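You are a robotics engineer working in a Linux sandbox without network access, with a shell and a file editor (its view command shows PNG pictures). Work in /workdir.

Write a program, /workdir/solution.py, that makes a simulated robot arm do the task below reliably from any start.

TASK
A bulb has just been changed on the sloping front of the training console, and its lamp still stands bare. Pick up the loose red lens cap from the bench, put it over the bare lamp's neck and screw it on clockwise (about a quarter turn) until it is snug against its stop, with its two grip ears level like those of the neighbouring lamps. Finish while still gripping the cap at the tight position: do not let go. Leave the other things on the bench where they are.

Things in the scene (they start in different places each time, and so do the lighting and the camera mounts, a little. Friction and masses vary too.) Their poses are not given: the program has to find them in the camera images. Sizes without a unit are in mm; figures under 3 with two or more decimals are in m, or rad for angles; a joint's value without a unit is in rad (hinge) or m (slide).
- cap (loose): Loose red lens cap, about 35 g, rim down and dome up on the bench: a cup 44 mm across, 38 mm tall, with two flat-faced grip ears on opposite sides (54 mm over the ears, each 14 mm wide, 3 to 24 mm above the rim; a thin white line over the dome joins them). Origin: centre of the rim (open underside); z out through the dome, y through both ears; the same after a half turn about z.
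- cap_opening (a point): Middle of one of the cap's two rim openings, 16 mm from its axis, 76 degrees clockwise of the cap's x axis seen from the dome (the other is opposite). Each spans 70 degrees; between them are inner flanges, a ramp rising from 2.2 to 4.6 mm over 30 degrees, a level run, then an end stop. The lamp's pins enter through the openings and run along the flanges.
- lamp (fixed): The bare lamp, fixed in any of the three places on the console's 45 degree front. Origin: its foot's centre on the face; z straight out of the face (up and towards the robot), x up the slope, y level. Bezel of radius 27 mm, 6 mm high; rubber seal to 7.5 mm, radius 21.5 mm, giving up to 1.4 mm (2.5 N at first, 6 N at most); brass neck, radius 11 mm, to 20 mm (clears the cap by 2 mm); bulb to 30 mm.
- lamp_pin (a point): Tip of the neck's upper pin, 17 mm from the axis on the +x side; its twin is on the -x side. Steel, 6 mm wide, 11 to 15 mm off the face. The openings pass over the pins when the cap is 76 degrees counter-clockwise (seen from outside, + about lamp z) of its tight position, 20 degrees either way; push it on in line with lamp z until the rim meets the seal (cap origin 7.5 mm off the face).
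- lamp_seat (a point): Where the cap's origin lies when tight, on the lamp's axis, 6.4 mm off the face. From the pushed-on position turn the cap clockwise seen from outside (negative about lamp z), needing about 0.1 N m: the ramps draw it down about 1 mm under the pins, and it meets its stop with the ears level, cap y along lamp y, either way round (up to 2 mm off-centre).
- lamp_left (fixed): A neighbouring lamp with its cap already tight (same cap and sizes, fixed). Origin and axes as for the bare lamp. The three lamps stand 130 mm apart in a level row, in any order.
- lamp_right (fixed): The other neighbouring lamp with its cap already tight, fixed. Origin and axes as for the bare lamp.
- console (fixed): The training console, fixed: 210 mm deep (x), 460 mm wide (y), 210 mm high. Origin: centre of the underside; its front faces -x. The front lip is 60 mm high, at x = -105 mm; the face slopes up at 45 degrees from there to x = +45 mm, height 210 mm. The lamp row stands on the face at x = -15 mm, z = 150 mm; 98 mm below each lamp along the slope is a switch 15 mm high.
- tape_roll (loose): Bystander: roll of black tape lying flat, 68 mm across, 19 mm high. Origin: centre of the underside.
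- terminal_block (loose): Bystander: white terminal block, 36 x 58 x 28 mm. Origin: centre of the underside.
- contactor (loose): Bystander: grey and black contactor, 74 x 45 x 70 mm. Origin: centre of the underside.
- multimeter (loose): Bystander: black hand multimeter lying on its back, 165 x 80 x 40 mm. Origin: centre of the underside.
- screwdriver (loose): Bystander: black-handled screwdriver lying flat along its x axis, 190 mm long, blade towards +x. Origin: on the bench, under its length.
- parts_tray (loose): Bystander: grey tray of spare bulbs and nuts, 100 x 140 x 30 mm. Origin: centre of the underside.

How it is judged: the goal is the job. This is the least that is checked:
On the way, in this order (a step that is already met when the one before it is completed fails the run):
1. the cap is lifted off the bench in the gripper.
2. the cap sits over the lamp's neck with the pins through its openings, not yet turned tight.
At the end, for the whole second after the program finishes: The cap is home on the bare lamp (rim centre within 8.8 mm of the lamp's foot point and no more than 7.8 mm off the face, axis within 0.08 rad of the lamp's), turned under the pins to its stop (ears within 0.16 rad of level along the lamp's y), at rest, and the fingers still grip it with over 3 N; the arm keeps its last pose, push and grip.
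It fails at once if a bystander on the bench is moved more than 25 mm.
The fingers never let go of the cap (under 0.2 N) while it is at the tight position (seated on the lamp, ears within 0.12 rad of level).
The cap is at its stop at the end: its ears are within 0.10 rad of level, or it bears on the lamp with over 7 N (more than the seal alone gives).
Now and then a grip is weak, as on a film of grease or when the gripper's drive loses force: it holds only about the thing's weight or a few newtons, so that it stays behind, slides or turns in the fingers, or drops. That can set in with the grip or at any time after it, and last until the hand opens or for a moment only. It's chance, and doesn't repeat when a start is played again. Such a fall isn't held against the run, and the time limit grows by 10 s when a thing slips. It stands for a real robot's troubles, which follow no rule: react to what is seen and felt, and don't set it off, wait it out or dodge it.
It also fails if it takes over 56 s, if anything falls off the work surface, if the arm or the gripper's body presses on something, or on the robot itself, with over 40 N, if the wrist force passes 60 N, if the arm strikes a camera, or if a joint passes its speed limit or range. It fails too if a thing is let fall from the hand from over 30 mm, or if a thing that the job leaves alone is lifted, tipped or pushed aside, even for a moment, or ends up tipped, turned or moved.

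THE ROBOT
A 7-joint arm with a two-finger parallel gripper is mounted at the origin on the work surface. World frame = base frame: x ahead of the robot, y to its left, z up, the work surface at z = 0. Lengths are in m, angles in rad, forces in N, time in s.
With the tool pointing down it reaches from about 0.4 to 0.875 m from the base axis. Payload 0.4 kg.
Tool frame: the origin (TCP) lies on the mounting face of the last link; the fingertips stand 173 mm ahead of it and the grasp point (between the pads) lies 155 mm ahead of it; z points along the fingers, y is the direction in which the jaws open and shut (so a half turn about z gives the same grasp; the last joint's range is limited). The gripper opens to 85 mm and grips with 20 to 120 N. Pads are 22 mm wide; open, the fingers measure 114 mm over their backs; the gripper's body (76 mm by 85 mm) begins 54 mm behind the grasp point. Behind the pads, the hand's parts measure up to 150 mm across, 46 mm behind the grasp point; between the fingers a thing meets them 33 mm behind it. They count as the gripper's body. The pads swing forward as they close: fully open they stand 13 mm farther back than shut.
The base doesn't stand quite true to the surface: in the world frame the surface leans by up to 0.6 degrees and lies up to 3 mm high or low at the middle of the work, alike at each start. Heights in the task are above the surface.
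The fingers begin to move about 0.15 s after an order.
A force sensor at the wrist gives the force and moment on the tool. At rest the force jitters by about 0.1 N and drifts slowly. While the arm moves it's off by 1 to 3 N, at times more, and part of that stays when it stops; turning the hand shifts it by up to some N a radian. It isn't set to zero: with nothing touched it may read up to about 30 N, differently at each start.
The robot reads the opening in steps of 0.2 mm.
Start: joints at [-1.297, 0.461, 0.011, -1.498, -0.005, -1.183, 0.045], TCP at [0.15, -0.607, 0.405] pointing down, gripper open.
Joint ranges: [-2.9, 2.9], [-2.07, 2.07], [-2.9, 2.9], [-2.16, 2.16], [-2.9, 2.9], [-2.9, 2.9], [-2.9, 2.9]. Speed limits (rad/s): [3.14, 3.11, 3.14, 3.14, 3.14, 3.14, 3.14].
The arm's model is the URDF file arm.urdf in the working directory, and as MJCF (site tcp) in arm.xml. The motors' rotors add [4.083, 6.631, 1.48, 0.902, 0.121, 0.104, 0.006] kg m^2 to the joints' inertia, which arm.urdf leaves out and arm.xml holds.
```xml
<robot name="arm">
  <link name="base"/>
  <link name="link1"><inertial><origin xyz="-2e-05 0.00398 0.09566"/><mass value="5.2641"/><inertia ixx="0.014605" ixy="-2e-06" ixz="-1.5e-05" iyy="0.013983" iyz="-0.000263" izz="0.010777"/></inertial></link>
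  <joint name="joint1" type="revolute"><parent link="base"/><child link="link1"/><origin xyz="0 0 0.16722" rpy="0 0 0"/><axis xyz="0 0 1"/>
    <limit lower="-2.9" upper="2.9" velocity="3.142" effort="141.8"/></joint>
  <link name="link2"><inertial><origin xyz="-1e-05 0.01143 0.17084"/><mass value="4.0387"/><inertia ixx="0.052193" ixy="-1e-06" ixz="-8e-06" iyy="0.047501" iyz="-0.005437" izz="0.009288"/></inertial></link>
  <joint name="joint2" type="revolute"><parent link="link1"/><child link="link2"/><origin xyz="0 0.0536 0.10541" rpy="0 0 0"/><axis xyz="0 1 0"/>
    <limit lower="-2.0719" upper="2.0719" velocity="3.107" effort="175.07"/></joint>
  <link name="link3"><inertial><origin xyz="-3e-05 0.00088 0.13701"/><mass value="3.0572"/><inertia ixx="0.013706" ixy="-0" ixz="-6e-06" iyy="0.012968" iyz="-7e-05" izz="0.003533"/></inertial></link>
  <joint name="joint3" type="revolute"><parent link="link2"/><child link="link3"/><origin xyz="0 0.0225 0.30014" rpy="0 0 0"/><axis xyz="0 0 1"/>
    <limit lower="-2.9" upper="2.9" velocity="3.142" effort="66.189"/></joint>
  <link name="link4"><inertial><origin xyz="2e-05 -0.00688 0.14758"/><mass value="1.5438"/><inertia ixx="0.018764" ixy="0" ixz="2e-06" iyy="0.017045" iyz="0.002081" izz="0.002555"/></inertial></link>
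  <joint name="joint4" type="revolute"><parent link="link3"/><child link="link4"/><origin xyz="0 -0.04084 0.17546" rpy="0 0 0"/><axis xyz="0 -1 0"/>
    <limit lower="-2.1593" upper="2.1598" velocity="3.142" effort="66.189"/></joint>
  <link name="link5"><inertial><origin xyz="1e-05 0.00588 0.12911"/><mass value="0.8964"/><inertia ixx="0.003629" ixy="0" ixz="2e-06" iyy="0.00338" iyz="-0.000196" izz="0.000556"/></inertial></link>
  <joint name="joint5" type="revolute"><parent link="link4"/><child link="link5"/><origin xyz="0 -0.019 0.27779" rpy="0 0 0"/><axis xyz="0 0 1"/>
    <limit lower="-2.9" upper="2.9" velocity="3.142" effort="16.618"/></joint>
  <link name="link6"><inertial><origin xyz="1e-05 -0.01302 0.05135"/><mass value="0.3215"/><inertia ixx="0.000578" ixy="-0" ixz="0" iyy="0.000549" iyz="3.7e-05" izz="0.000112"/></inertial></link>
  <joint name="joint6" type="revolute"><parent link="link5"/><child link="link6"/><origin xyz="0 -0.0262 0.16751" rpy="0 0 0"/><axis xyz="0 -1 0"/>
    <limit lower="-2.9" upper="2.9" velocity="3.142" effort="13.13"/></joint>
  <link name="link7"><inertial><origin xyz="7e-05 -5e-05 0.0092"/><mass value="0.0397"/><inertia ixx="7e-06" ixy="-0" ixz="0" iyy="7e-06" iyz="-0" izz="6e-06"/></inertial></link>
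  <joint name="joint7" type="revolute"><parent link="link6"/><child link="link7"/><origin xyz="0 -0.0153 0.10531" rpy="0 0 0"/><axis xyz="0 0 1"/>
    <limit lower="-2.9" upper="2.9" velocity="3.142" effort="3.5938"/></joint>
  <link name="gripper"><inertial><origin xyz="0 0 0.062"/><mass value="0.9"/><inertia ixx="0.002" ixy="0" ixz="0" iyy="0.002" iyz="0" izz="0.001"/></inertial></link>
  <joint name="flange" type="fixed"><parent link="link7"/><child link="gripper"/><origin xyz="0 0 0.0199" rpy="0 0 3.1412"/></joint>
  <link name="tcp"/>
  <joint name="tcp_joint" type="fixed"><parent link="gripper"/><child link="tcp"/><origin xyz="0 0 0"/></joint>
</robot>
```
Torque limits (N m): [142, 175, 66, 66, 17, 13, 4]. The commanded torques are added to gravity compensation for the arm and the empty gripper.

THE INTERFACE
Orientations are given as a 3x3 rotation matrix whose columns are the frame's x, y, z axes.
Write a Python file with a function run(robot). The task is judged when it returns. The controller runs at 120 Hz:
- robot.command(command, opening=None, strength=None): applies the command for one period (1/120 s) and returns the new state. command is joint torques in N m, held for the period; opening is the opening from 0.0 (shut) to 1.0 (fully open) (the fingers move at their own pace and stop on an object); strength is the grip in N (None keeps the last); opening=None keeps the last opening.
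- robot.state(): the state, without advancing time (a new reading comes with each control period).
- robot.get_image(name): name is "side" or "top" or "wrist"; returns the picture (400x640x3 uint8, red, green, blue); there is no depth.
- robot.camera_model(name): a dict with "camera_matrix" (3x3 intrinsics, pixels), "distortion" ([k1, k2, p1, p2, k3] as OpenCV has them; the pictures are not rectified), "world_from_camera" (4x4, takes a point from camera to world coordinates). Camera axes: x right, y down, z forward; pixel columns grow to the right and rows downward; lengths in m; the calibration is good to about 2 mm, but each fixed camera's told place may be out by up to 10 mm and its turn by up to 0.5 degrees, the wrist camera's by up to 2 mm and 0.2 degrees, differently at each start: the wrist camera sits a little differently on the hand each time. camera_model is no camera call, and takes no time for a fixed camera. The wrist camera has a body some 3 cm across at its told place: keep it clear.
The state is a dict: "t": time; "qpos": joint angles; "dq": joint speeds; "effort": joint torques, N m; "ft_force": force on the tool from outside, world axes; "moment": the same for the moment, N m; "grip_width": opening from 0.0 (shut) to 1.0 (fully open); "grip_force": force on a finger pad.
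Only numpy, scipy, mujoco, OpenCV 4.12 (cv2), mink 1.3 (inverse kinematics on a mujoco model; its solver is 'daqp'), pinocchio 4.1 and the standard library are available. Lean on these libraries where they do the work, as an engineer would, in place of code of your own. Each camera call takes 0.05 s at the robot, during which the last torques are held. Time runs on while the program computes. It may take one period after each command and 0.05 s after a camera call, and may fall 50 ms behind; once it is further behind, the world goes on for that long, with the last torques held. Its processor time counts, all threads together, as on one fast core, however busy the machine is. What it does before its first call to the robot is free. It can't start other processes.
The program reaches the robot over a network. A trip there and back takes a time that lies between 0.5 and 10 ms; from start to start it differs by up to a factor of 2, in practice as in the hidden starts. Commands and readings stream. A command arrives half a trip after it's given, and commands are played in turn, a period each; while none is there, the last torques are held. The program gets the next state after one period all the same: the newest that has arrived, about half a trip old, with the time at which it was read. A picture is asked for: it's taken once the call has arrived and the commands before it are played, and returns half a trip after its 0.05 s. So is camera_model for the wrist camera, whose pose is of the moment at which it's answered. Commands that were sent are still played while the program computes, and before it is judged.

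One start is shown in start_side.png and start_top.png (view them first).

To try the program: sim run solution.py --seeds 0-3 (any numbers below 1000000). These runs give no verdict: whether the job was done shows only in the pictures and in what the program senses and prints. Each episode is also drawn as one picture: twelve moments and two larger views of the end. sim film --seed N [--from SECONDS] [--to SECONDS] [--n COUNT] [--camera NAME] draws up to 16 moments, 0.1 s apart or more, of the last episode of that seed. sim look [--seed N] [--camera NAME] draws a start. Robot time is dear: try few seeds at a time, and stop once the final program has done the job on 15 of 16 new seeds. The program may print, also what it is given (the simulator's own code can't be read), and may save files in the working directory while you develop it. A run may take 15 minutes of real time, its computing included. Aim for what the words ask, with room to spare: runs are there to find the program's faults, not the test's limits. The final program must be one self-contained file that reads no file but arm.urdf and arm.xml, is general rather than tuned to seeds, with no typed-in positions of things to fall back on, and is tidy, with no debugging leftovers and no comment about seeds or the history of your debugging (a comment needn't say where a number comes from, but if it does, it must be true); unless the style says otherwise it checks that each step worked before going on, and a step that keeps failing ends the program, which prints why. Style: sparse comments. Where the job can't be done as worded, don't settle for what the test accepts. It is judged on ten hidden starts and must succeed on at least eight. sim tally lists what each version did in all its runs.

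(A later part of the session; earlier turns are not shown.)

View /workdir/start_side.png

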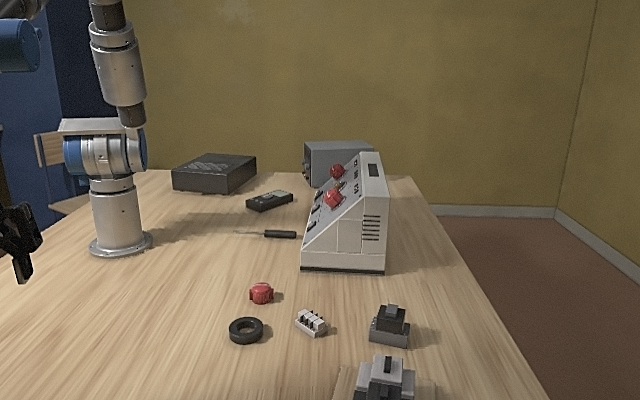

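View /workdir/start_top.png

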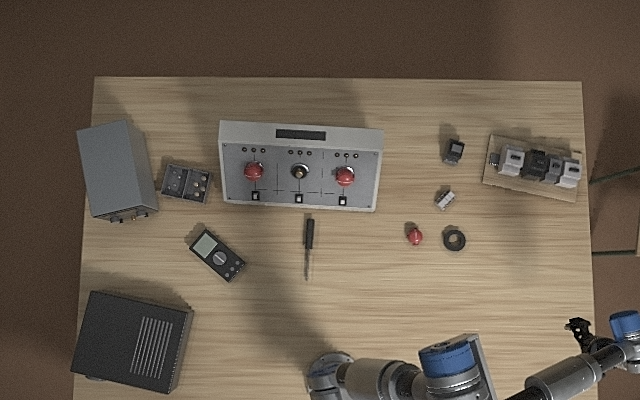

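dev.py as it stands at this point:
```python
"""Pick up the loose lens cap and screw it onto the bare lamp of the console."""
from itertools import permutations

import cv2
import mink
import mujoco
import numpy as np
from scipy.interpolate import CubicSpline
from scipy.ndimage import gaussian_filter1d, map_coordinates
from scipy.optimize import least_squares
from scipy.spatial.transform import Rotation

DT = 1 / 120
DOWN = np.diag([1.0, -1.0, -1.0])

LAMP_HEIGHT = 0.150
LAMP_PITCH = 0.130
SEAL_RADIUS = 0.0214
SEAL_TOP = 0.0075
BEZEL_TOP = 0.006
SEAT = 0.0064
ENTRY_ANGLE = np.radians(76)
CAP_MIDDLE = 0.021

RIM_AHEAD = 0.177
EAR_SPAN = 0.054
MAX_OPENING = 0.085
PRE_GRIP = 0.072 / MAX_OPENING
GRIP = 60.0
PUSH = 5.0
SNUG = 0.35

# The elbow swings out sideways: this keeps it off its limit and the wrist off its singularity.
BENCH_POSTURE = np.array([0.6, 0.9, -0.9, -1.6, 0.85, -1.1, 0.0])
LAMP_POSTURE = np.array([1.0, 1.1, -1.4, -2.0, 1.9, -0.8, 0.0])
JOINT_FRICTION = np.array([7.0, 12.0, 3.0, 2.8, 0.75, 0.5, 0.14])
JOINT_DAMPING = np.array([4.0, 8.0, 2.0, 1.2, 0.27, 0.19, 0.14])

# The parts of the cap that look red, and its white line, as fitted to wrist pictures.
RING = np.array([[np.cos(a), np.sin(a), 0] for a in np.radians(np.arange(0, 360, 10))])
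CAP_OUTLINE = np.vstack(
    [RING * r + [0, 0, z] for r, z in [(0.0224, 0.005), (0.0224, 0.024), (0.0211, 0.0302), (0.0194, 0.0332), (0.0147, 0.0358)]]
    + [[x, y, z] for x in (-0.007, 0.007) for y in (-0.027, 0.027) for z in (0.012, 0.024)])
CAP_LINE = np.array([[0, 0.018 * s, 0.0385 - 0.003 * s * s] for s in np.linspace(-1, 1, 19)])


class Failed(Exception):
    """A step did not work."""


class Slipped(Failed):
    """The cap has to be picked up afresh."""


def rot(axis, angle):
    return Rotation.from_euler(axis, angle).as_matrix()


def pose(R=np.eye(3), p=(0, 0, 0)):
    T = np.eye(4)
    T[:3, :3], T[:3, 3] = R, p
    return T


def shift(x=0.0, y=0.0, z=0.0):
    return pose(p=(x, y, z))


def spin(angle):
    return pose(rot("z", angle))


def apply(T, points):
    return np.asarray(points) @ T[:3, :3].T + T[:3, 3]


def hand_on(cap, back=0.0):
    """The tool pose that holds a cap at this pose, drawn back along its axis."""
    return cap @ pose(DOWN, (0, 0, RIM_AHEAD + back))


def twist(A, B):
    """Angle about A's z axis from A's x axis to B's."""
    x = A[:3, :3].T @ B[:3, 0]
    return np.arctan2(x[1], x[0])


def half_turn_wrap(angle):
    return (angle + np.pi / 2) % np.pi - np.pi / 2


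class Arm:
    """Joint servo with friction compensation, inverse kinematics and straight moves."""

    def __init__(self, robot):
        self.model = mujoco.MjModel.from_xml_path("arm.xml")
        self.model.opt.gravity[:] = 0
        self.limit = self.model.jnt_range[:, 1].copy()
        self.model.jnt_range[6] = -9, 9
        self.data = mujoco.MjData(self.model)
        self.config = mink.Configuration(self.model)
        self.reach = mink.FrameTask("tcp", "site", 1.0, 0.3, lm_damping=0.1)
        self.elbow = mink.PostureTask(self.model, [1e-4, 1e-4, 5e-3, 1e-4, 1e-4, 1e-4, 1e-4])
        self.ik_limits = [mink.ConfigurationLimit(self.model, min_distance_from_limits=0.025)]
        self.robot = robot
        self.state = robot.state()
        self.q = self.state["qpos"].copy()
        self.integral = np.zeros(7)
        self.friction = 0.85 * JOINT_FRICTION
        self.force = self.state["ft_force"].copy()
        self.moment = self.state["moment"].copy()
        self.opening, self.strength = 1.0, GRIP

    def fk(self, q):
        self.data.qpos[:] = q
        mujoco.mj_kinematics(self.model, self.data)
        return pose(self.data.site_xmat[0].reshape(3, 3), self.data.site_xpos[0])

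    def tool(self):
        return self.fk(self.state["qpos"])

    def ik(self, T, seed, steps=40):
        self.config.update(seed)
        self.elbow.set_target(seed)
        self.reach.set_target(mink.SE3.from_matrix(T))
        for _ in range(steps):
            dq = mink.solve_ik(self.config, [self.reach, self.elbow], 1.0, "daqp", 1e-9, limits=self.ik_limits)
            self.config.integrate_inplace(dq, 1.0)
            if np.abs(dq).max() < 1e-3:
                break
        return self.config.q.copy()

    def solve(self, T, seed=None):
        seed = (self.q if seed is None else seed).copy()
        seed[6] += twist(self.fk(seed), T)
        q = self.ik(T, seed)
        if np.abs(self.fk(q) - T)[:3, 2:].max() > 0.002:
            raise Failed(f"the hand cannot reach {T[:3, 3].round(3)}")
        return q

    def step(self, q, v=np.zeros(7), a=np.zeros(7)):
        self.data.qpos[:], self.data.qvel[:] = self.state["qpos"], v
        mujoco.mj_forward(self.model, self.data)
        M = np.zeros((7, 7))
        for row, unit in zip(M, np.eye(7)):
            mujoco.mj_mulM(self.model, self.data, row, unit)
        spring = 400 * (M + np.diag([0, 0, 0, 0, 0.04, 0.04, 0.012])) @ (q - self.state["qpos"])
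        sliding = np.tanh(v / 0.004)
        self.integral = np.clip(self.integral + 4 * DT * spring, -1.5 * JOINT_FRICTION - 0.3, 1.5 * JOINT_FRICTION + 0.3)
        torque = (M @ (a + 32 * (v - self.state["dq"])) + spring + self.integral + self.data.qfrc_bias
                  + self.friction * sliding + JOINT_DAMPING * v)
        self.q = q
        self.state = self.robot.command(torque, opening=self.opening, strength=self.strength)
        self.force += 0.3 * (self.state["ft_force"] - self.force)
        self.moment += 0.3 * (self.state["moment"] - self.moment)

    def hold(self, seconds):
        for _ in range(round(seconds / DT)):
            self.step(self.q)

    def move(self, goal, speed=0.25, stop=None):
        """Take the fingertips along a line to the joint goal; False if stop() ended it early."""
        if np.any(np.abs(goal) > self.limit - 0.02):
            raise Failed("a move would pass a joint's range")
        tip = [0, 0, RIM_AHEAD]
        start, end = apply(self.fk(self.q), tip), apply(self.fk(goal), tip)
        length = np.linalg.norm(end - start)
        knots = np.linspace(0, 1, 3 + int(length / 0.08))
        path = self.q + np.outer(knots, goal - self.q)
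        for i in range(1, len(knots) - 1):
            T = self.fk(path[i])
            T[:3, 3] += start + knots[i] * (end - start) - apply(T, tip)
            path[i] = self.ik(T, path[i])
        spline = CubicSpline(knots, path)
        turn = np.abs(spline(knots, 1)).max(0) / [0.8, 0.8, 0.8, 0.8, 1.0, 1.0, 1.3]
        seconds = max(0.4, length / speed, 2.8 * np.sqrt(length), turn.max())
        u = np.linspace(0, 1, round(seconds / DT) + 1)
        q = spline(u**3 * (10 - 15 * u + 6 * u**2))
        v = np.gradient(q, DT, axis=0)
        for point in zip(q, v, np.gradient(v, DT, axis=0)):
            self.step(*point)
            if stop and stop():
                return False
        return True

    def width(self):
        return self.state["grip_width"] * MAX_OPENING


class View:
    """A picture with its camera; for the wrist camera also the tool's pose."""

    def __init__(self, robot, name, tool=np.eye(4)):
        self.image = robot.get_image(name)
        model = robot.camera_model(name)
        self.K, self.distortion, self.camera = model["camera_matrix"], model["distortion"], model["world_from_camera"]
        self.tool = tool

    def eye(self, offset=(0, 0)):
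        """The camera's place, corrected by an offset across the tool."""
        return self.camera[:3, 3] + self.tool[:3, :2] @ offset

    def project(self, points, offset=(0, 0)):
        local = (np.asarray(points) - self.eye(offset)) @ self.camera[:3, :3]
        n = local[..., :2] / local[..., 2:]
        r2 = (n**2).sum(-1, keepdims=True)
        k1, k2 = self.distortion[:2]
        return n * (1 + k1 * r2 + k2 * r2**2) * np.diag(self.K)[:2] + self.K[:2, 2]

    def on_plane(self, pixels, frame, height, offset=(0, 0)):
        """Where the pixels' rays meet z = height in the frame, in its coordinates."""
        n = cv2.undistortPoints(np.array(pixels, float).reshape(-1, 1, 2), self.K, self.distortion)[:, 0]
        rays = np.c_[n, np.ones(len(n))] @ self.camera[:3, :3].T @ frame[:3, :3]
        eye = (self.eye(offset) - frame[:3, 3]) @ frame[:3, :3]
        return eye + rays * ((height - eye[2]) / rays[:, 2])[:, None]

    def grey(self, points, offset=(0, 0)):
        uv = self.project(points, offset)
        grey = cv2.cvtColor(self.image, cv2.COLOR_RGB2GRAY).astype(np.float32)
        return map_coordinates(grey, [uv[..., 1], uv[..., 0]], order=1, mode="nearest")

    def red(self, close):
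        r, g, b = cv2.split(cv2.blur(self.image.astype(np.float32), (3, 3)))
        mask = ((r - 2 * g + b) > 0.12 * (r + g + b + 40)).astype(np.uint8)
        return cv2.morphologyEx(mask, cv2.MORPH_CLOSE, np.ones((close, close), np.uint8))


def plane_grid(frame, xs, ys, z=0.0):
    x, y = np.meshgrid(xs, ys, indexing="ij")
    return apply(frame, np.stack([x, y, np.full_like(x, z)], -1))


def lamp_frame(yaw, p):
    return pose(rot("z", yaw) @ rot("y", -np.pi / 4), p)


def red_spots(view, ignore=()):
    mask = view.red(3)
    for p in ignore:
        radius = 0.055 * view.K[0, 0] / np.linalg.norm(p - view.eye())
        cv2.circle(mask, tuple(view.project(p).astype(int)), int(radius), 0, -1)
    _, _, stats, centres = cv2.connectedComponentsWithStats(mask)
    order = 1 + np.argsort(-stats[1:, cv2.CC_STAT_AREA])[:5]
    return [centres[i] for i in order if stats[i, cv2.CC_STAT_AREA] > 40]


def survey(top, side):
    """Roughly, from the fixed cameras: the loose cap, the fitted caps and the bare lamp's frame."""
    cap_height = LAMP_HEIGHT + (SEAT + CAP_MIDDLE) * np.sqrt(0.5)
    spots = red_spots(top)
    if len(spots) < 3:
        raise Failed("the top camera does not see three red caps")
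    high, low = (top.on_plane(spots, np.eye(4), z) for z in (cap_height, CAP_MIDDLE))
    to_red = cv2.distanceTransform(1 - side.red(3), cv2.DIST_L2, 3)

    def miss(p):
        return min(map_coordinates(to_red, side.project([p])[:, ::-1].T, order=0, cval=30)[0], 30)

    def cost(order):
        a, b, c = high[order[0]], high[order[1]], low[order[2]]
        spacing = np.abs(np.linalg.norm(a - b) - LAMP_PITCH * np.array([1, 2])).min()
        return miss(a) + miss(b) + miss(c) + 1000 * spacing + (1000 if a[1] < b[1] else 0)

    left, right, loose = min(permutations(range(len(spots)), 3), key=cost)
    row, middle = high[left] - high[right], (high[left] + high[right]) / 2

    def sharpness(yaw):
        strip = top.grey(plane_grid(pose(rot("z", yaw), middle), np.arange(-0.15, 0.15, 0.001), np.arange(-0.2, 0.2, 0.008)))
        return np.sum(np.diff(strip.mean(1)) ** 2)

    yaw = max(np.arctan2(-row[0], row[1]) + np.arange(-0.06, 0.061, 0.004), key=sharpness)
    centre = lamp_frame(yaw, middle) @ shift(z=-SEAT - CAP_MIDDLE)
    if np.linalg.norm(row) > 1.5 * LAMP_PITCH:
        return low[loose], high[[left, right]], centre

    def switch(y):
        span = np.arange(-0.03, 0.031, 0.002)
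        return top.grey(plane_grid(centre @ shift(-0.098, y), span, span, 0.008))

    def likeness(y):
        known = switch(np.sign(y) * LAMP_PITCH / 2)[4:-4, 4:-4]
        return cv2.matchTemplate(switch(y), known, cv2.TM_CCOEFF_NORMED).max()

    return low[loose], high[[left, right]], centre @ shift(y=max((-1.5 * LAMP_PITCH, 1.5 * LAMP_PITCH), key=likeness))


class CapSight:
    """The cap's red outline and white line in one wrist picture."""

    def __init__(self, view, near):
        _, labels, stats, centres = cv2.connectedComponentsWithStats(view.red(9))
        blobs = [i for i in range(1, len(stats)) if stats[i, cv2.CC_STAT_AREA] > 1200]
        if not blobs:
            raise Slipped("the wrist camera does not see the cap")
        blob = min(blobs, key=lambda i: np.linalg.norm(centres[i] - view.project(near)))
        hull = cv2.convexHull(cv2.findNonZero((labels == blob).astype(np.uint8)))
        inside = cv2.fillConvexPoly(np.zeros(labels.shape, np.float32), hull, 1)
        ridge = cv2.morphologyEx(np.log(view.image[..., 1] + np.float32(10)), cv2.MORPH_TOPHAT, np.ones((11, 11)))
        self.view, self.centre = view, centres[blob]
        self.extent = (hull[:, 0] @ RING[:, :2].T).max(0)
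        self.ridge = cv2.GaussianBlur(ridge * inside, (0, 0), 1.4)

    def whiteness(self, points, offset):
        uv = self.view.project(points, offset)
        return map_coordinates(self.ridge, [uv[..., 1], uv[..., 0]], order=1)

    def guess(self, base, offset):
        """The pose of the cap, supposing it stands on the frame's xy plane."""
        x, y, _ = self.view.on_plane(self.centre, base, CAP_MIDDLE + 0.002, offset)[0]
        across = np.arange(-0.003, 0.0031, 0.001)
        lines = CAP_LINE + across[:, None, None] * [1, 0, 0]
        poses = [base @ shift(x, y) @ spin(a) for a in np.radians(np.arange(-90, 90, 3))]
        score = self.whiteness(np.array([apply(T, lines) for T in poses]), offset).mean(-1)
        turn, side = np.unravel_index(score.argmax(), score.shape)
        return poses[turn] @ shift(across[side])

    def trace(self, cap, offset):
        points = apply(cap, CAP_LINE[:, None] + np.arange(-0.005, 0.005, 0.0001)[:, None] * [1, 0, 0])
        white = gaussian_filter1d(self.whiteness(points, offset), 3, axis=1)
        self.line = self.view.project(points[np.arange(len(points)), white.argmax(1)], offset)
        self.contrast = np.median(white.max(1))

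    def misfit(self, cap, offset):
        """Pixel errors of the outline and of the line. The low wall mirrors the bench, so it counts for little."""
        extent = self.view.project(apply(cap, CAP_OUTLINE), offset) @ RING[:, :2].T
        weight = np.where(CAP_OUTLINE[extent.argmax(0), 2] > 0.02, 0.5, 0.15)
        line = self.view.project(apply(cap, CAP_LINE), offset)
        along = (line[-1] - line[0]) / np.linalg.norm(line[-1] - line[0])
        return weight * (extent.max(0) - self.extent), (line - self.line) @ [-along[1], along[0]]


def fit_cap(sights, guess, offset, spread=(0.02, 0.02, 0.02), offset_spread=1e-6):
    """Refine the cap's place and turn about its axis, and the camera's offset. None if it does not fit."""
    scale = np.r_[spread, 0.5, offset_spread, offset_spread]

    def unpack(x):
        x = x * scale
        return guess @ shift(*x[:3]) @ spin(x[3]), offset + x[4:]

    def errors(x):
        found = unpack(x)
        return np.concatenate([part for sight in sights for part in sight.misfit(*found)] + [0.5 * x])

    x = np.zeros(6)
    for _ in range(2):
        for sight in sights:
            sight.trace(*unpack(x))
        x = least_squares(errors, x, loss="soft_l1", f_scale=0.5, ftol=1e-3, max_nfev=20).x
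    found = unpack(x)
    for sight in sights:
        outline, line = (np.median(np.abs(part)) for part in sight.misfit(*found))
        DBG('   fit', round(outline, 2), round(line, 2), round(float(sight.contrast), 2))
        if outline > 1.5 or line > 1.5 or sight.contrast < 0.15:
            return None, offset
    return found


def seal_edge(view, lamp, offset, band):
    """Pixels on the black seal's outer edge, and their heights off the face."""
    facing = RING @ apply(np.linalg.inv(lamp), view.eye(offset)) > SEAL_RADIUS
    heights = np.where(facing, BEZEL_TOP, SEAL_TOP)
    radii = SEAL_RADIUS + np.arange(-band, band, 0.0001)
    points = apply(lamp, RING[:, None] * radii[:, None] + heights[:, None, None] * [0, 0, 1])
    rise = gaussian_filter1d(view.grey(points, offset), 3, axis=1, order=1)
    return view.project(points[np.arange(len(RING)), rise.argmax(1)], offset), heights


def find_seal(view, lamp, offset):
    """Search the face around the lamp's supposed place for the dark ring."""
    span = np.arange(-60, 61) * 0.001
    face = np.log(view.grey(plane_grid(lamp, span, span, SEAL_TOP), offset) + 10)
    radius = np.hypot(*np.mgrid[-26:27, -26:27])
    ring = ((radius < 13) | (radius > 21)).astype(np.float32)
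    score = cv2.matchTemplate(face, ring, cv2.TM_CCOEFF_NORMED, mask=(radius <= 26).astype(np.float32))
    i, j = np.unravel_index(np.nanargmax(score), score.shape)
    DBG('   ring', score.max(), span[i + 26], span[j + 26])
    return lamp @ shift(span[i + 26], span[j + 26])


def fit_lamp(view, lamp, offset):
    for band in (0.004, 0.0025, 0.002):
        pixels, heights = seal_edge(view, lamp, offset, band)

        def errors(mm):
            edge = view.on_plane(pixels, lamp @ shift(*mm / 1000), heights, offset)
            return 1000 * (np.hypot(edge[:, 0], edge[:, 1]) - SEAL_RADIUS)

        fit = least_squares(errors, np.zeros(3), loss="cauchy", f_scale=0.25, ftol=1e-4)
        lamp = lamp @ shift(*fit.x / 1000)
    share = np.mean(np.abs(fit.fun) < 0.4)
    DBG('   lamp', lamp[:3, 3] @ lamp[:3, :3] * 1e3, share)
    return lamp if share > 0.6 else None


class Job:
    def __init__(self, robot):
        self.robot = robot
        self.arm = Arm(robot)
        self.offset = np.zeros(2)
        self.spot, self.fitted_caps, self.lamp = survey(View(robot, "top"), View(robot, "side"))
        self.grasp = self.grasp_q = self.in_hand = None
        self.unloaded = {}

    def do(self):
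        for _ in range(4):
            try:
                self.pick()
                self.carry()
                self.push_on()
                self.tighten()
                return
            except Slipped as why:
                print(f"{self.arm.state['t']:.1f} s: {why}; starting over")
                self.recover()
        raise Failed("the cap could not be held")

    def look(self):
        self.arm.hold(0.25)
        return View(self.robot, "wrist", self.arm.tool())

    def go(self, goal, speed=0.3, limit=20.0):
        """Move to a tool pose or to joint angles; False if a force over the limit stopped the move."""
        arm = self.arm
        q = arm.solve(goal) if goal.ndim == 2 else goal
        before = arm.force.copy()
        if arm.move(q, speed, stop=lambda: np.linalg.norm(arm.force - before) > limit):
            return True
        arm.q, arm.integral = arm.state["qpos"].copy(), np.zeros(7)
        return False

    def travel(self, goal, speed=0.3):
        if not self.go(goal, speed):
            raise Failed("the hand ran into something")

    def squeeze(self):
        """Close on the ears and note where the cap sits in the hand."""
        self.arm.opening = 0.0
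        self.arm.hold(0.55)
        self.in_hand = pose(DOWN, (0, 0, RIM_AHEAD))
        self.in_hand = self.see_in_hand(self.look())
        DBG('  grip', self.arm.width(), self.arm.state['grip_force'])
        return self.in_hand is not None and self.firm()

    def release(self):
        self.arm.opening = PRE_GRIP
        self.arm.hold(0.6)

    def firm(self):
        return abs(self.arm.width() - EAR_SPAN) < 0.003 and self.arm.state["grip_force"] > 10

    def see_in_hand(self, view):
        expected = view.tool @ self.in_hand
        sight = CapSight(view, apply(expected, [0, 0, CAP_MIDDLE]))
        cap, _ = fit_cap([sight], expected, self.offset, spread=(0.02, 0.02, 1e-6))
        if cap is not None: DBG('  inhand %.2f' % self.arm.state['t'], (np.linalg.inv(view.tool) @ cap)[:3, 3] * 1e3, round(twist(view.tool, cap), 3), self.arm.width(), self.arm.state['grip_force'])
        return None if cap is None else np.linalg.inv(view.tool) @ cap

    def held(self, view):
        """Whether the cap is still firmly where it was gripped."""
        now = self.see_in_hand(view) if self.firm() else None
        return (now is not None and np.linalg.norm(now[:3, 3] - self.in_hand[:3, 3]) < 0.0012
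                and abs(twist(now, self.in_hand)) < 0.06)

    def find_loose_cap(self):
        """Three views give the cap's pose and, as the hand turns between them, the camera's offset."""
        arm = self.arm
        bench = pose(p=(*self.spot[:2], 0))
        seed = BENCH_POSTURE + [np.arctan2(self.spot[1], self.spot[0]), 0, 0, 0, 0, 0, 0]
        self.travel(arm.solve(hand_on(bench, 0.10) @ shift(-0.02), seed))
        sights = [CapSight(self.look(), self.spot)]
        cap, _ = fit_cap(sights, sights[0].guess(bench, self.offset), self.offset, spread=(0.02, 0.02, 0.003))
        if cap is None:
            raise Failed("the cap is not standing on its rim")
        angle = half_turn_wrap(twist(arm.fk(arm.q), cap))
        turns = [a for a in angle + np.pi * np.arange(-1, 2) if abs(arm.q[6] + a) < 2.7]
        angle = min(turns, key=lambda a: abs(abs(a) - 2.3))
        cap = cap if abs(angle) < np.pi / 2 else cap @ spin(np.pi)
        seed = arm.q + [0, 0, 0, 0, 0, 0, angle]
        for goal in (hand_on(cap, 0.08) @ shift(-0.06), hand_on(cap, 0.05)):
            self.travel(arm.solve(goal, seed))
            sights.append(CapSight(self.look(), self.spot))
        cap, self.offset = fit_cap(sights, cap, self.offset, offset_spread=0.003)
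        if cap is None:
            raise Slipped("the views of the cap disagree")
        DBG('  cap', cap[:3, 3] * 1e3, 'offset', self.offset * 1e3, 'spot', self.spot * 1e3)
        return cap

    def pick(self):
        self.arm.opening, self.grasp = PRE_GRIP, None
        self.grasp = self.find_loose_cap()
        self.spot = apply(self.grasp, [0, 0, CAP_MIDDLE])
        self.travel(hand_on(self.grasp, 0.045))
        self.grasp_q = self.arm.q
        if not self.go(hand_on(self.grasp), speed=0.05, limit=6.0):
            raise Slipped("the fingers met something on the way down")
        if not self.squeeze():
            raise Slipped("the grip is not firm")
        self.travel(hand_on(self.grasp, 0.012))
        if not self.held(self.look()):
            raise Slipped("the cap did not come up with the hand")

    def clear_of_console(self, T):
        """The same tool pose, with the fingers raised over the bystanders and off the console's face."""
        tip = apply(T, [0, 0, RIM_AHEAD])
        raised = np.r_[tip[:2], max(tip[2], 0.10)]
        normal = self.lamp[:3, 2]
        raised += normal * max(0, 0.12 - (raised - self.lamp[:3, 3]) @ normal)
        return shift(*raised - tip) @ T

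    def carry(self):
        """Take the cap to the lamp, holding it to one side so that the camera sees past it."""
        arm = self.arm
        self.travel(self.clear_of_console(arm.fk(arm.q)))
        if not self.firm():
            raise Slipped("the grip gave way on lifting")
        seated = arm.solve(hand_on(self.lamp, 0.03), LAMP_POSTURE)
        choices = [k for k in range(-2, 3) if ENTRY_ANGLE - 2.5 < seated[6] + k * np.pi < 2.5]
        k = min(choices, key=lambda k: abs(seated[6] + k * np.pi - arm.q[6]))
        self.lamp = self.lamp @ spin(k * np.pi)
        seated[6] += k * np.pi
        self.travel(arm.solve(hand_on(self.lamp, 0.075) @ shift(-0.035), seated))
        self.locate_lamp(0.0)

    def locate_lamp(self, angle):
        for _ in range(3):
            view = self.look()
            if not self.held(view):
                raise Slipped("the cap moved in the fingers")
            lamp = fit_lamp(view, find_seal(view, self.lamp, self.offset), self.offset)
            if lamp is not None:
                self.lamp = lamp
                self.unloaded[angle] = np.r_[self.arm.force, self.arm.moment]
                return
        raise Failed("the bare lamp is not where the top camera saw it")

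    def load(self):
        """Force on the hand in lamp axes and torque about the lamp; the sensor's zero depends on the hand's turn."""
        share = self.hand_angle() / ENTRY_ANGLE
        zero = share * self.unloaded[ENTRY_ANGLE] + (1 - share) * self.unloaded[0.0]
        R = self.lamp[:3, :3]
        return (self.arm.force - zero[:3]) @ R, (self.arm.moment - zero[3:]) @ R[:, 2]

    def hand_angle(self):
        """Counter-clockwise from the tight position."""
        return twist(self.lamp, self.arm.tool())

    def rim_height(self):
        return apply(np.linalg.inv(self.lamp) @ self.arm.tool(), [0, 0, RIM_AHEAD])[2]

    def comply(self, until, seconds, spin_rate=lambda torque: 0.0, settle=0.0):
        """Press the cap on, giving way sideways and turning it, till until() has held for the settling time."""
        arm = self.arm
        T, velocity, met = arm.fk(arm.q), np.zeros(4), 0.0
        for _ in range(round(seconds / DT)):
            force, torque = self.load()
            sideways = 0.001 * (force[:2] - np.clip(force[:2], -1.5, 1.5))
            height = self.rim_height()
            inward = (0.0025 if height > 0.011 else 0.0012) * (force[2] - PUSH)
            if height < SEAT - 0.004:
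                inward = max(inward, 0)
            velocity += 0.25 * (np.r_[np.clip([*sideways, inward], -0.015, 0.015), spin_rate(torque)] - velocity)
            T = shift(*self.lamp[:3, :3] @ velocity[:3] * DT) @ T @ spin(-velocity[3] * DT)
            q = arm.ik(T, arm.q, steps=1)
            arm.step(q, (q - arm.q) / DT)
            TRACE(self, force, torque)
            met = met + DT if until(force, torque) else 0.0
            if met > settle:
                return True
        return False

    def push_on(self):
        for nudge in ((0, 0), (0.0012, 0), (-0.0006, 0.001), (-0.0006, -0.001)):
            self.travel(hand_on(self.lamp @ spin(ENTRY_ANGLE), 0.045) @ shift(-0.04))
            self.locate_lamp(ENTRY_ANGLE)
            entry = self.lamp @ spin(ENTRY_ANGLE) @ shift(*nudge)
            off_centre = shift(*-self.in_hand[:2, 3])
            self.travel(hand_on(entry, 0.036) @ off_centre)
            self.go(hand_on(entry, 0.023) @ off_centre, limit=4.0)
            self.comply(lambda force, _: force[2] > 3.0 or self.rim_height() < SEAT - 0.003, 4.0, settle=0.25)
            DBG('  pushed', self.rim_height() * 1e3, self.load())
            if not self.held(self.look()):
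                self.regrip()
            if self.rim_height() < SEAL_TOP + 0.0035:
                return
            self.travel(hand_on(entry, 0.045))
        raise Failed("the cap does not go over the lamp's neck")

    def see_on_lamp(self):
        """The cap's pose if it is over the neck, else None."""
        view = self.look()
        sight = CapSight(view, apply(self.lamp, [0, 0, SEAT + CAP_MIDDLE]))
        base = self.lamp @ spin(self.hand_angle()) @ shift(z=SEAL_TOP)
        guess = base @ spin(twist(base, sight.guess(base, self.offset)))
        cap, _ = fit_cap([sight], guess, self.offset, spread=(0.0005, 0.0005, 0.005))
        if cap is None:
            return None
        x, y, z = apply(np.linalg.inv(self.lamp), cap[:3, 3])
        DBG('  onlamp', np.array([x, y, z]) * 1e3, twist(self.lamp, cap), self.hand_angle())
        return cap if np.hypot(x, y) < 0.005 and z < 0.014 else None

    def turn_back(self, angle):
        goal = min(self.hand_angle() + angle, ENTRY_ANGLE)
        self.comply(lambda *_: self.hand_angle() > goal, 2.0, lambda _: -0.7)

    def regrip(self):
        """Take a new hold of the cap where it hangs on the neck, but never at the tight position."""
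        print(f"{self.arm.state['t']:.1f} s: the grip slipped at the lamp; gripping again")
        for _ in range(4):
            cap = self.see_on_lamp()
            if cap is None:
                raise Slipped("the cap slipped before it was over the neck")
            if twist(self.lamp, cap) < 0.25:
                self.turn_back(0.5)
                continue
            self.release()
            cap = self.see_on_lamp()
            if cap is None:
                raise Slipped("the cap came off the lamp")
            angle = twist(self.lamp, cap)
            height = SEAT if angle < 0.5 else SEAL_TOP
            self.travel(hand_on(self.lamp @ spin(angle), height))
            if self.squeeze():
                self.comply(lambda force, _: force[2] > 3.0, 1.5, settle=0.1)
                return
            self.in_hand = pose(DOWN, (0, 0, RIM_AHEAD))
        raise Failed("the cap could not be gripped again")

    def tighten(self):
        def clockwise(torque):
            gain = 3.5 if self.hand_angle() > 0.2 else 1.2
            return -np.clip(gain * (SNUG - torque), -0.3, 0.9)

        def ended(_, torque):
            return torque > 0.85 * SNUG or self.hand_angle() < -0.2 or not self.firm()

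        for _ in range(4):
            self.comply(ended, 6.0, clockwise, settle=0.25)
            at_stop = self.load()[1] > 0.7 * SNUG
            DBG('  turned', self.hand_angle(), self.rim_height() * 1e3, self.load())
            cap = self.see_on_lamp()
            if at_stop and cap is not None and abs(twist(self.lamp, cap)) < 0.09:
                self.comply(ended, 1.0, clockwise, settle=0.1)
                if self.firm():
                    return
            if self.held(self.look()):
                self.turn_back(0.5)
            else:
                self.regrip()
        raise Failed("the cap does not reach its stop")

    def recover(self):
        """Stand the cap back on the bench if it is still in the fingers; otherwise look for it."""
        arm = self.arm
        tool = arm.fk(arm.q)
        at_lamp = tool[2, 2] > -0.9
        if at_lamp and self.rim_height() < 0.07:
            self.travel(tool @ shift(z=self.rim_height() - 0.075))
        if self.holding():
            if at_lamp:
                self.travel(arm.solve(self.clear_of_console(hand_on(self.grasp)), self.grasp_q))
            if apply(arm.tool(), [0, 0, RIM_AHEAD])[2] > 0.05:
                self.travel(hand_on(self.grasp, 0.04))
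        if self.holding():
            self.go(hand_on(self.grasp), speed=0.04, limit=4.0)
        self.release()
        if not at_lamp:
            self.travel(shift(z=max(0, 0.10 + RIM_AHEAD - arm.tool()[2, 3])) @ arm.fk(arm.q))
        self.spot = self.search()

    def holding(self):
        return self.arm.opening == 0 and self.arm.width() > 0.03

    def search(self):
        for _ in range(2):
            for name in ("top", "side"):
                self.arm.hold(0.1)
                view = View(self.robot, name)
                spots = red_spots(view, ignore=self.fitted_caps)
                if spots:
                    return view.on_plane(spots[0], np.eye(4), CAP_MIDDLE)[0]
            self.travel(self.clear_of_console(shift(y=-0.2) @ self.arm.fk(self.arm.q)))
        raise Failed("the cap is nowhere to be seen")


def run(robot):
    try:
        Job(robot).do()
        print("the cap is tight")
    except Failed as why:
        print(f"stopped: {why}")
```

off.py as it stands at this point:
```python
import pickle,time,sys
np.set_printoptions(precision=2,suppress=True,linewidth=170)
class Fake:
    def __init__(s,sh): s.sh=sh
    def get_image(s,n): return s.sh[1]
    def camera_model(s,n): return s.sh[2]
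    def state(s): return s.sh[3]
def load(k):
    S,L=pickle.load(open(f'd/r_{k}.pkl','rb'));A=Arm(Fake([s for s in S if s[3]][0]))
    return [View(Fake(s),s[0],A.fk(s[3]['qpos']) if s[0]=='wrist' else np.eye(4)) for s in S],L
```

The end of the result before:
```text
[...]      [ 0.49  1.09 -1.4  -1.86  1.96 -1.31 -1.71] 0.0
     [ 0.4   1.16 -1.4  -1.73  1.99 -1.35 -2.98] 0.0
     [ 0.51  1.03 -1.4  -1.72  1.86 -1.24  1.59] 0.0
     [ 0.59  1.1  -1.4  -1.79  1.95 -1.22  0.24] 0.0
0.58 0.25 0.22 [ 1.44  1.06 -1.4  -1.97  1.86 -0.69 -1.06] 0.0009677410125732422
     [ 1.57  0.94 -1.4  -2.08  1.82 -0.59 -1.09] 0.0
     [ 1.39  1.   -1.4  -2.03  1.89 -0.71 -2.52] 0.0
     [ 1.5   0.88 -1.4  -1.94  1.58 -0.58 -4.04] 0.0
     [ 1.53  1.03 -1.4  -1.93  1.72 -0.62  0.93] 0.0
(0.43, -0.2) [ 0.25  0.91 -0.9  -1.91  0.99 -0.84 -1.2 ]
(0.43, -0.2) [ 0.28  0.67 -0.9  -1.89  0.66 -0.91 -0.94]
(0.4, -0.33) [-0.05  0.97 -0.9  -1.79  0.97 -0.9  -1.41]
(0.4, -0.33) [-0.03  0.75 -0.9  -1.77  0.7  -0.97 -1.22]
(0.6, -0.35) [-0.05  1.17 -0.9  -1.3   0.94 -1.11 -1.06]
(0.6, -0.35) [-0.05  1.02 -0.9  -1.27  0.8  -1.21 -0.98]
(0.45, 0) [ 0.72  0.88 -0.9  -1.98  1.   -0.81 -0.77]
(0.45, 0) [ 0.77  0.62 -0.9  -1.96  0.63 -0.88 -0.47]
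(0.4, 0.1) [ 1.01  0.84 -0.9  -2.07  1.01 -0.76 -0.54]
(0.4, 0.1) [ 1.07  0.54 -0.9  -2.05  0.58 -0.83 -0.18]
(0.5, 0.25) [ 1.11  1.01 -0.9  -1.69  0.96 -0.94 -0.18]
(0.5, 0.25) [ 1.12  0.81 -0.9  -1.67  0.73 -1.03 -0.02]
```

```bash
cd /workdir; python - <<'E'
s=open('dev.py').read()
s=s.replace('''        choices = [k for k in range(-2, 3) if ENTRY_ANGLE - 2.5 < seated[6] + k * np.pi < 2.5]
        k = min(choices, key=lambda k: abs(seated[6] + k * np.pi - arm.q[6]))
        self.lamp = self.lamp @ spin(k * np.pi)
        seated[6] += k * np.pi
''','''        # Of the two ways round, the one that leaves the last joint room for the whole turn.
        half_turns = np.floor((2.5 - seated[6]) / np.pi)
        self.lamp = self.lamp @ spin(half_turns * np.pi)
        seated[6] += half_turns * np.pi
''')
open('dev.py','w').write(s)
E
cat dev.py rec.py hooks.py > t.py; sim run t.py --seeds 1
```

```text
seed 1: ran (19.63 s, 0.07 s of it while the program computed)
  peaks (forces smoothed over 0.04 s; joint_speed as a share of its limit): {'wrist_N': 12.09, 'joint_speed': 0.77}
  printed:
       fit 0.33 0.02 0.6
       fit 0.38 0.13 0.6
       fit 0.61 0.16 0.62
       fit 0.37 0.5 0.58
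      cap [ 549.82 -330.63   -0.09] offset [-0.73  1.68] spot [ 542.65 -312.54   21.  ]
       fit 0.3 1.04 0.64
      inhand 6.49 [  0.2   -0.68 177.  ] 0.017 0.0522 64.5161
      grip 0.0522 64.5161
       fit 0.42 0.9 0.64
      inhand 7.22 [  0.28  -0.69 177.  ] 0.018 0.0522 63.1944
       fit 0.67 0.59 0.46
      inhand 10.82 [  0.15  -0.78 177.  ] -0.01 0.0522 63.1981
       ring 0.6647 -0.005 0.019
       lamp [-565.76 -126.95 -347.15] 0.9444
       fit 0.39 0.54 0.57
      inhand 12.20 [ -0.15  -1.04 177.  ] 0.006 0.0522 63.1981
       ring 0.6482 0.001 -0.002
       lamp [-565.19 -128.64 -347.19] 0.9722
      pushed 6.4748 (array([-1.32, -0.25,  3.71]), np.float64(-0.026684328435383705))
       fit 0.63 0.44 0.54
      inhand 15.48 [ -0.09  -1.19 177.  ] 0.007 0.0522 63.4767
      turned -0.019 5.7355 (array([0.97, 1.01, 3.83]), np.float64(0.34999955898581986))
       fit 0.48 0.39 0.46
      onlamp [-0.82  1.25  3.78] -0.0058 -0.0221
    the cap is tight
    saved 1
seed 1 drawn, picture: /workdir/pics/film_4_1.png
1 run
```

```bash
cd /workdir; cat > sh.py <<'E'
import sys,pickle,cv2,numpy as np
np.set_printoptions(precision=2,suppress=True,linewidth=170)
k=sys.argv[1];S,L=pickle.load(open(f'd/r_{k}.pkl','rb'))
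I=[]
for s in S[2:]:
    im=s[1][...,::-1].copy();cv2.putText(im,'%.1f'%s[3]['t'],(10,30),0,1,(0,255,0),2);I.append(cv2.resize(im,None,fx=.75,fy=.75) if len(S)<20 else cv2.resize(im,None,fx=.6,fy=.6))
while len(I)%4:I.append(I[0]*0)
cv2.imwrite('m.png',np.vstack([np.hstack(I[i:i+4]) for i in range(0,len(I),4)]))
if len(sys.argv)>2: print(np.load(f'd/t_{k}.npy')[::int(sys.argv[2])]);print(np.abs(L[:,1:8]-L[:,8:15]).max(0)*1e3)
E
python sh.py 1 12
```

View /workdir/m.png

View /workdir/pics/film_4_1.png

```text
[[13.25  0.78 -0.13 23.08  1.33 -0.12 -0.19  0.22 -0.   52.21 63.2 ]
 [13.35  0.75 -0.29 22.15  1.33 -0.12 -0.28  0.15 -0.   52.21 63.2 ]
 [13.45  0.63 -0.34 20.67  1.32  0.01 -0.13  0.15  0.   52.21 63.2 ]
 [13.55  0.62 -0.33 19.43  1.32 -0.16 -0.32  0.15 -0.01 52.21 63.2 ]
 [13.65  0.6  -0.31 18.24  1.32 -0.02 -0.14 -0.02 -0.01 52.21 63.2 ]
 [13.75  0.58 -0.37 16.99  1.33 -0.03 -0.27 -0.01 -0.01 52.21 63.2 ]
 [13.85  0.58 -0.37 15.74  1.33  0.07 -0.24 -0.36 -0.   52.21 63.2 ]
 [13.95  0.59 -0.34 14.41  1.33  0.16 -0.42 -0.13 -0.01 52.21 63.2 ]
 [14.05  0.61 -0.34 13.16  1.33  0.   -0.25 -0.05 -0.01 52.21 63.2 ]
 [14.15  0.6  -0.36 11.93  1.33 -0.02 -0.33  0.09 -0.01 52.21 63.2 ]
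 [14.25  0.61 -0.37 10.69  1.32 -0.25 -0.34  0.13  0.   52.21 63.2 ]
 [14.35  0.63 -0.27 10.04  1.32  0.02 -0.32  0.17  0.   52.21 63.2 ]
 [14.45  0.67 -0.27  9.59  1.32  0.21 -0.35  0.08 -0.01 52.21 63.2 ]
 [14.55  0.64 -0.32  9.01  1.32  0.16 -0.44  0.13 -0.01 52.21 63.2 ]
 [14.65  0.63 -0.32  8.38  1.32  0.04 -0.44  0.04 -0.01 52.21 63.2 ]
 [14.75  0.58 -0.34  7.76  1.32 -0.02 -0.3   0.12 -0.01 52.21 63.2 ]
 [14.85  0.59 -0.35  7.14  1.32 -0.07 -0.3   0.05 -0.   52.21 63.2 ]
 [14.95  0.62 -0.29  6.75  1.32 -0.14 -0.62  2.81 -0.02 52.21 63.42]
 [15.05  0.61 -0.3   6.67  1.32 -0.6  -0.49  3.21 -0.02 52.21 63.43]
 [15.15  0.64 -0.29  6.57  1.32 -0.92 -0.3   3.48 -0.02 52.21 63.44]
 [15.57  0.66 -0.3   6.45  1.32 -1.42 -0.59  3.71 -0.02 52.21 63.48]
 [15.67  0.7   0.14  6.36  1.26  0.78 -1.55  3.88  0.03 52.21 63.59]
 [15.77  0.58  0.57  6.28  1.15  1.27 -1.35  3.69  0.03 52.21 63.64]
 [15.87  0.27  0.68  6.17  1.06  1.39 -0.42  4.36  0.03 52.21 63.66]
 [15.97  0.4   0.58  6.07  0.97  0.22  0.06  4.56  0.03 52.21 63.68]
 [16.07  0.74  0.25  5.88  0.88  0.69  0.5   4.96  0.03 52.21 63.73]
 [16.17  0.93 -0.32  5.84  0.79  0.64  0.35  5.16  0.03 52.21 63.74]
 [16.27  1.02 -0.75  5.8   0.7   0.42 -0.27  5.13  0.04 52.21 63.75]
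 [16.37  1.   -0.91  5.74  0.61  0.4  -0.2   5.4   0.05 52.21 63.77]
 [16.47  1.05 -0.91  5.76  0.52  0.23 -0.57  5.23  0.05 52.21 63.78]
 [16.57  1.04 -0.9   5.72  0.43  0.87 -0.48  5.29  0.05 52.21 63.78]
 [16.67  0.98 -0.85  5.71  0.34  0.57 -0.46  5.36  0.05 52.21 63.78]
 [16.77  0.92 -0.75  5.74  0.25  0.55 -0.8   5.12  0.05 52.21 63.74]
 [16.87  0.82 -0.72  5.73  0.16  0.81 -0.73  4.65  0.04 52.21 63.75]
 [16.97  0.77 -0.79  5.71  0.13  0.57 -0.26  5.37  0.04 52.21 63.77]
 [17.07  0.69 -0.64  5.72  0.11  0.37  0.26  5.24  0.1  52.21 63.76]
 [17.17  0.55 -0.31  5.72  0.08  0.73  0.82  4.88  0.13 52.21 63.73]
 [17.27  0.41  0.05  5.73  0.05  1.8   2.29  4.52  0.14 52.21 63.7 ]
 [17.37  0.28  0.51  5.68  0.02  2.09  2.23  5.46  0.14 52.21 63.81]
 [17.47  0.2   0.82  5.69  0.    1.98  3.78  5.65  0.17 52.21 63.83]
 [17.57  0.15  1.03  5.66 -0.01  2.66  2.6   7.64  0.23 52.21 64.04]
 [17.67  0.19  1.06  5.77 -0.02  1.23  1.25  1.36  0.31 52.21 63.31]
 [17.77  0.2   1.07  5.74 -0.02  1.19  1.02  3.66  0.35 52.21 63.56]
 [17.87  0.19  1.05  5.74 -0.02  0.96  0.97  3.82  0.35 52.21 63.56]
 [18.28  0.23  1.04  5.71 -0.02  0.22  1.39  4.38  0.41 52.21 63.82]]
[11.66  4.3   7.06  4.6   7.46  4.8  22.34]
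```

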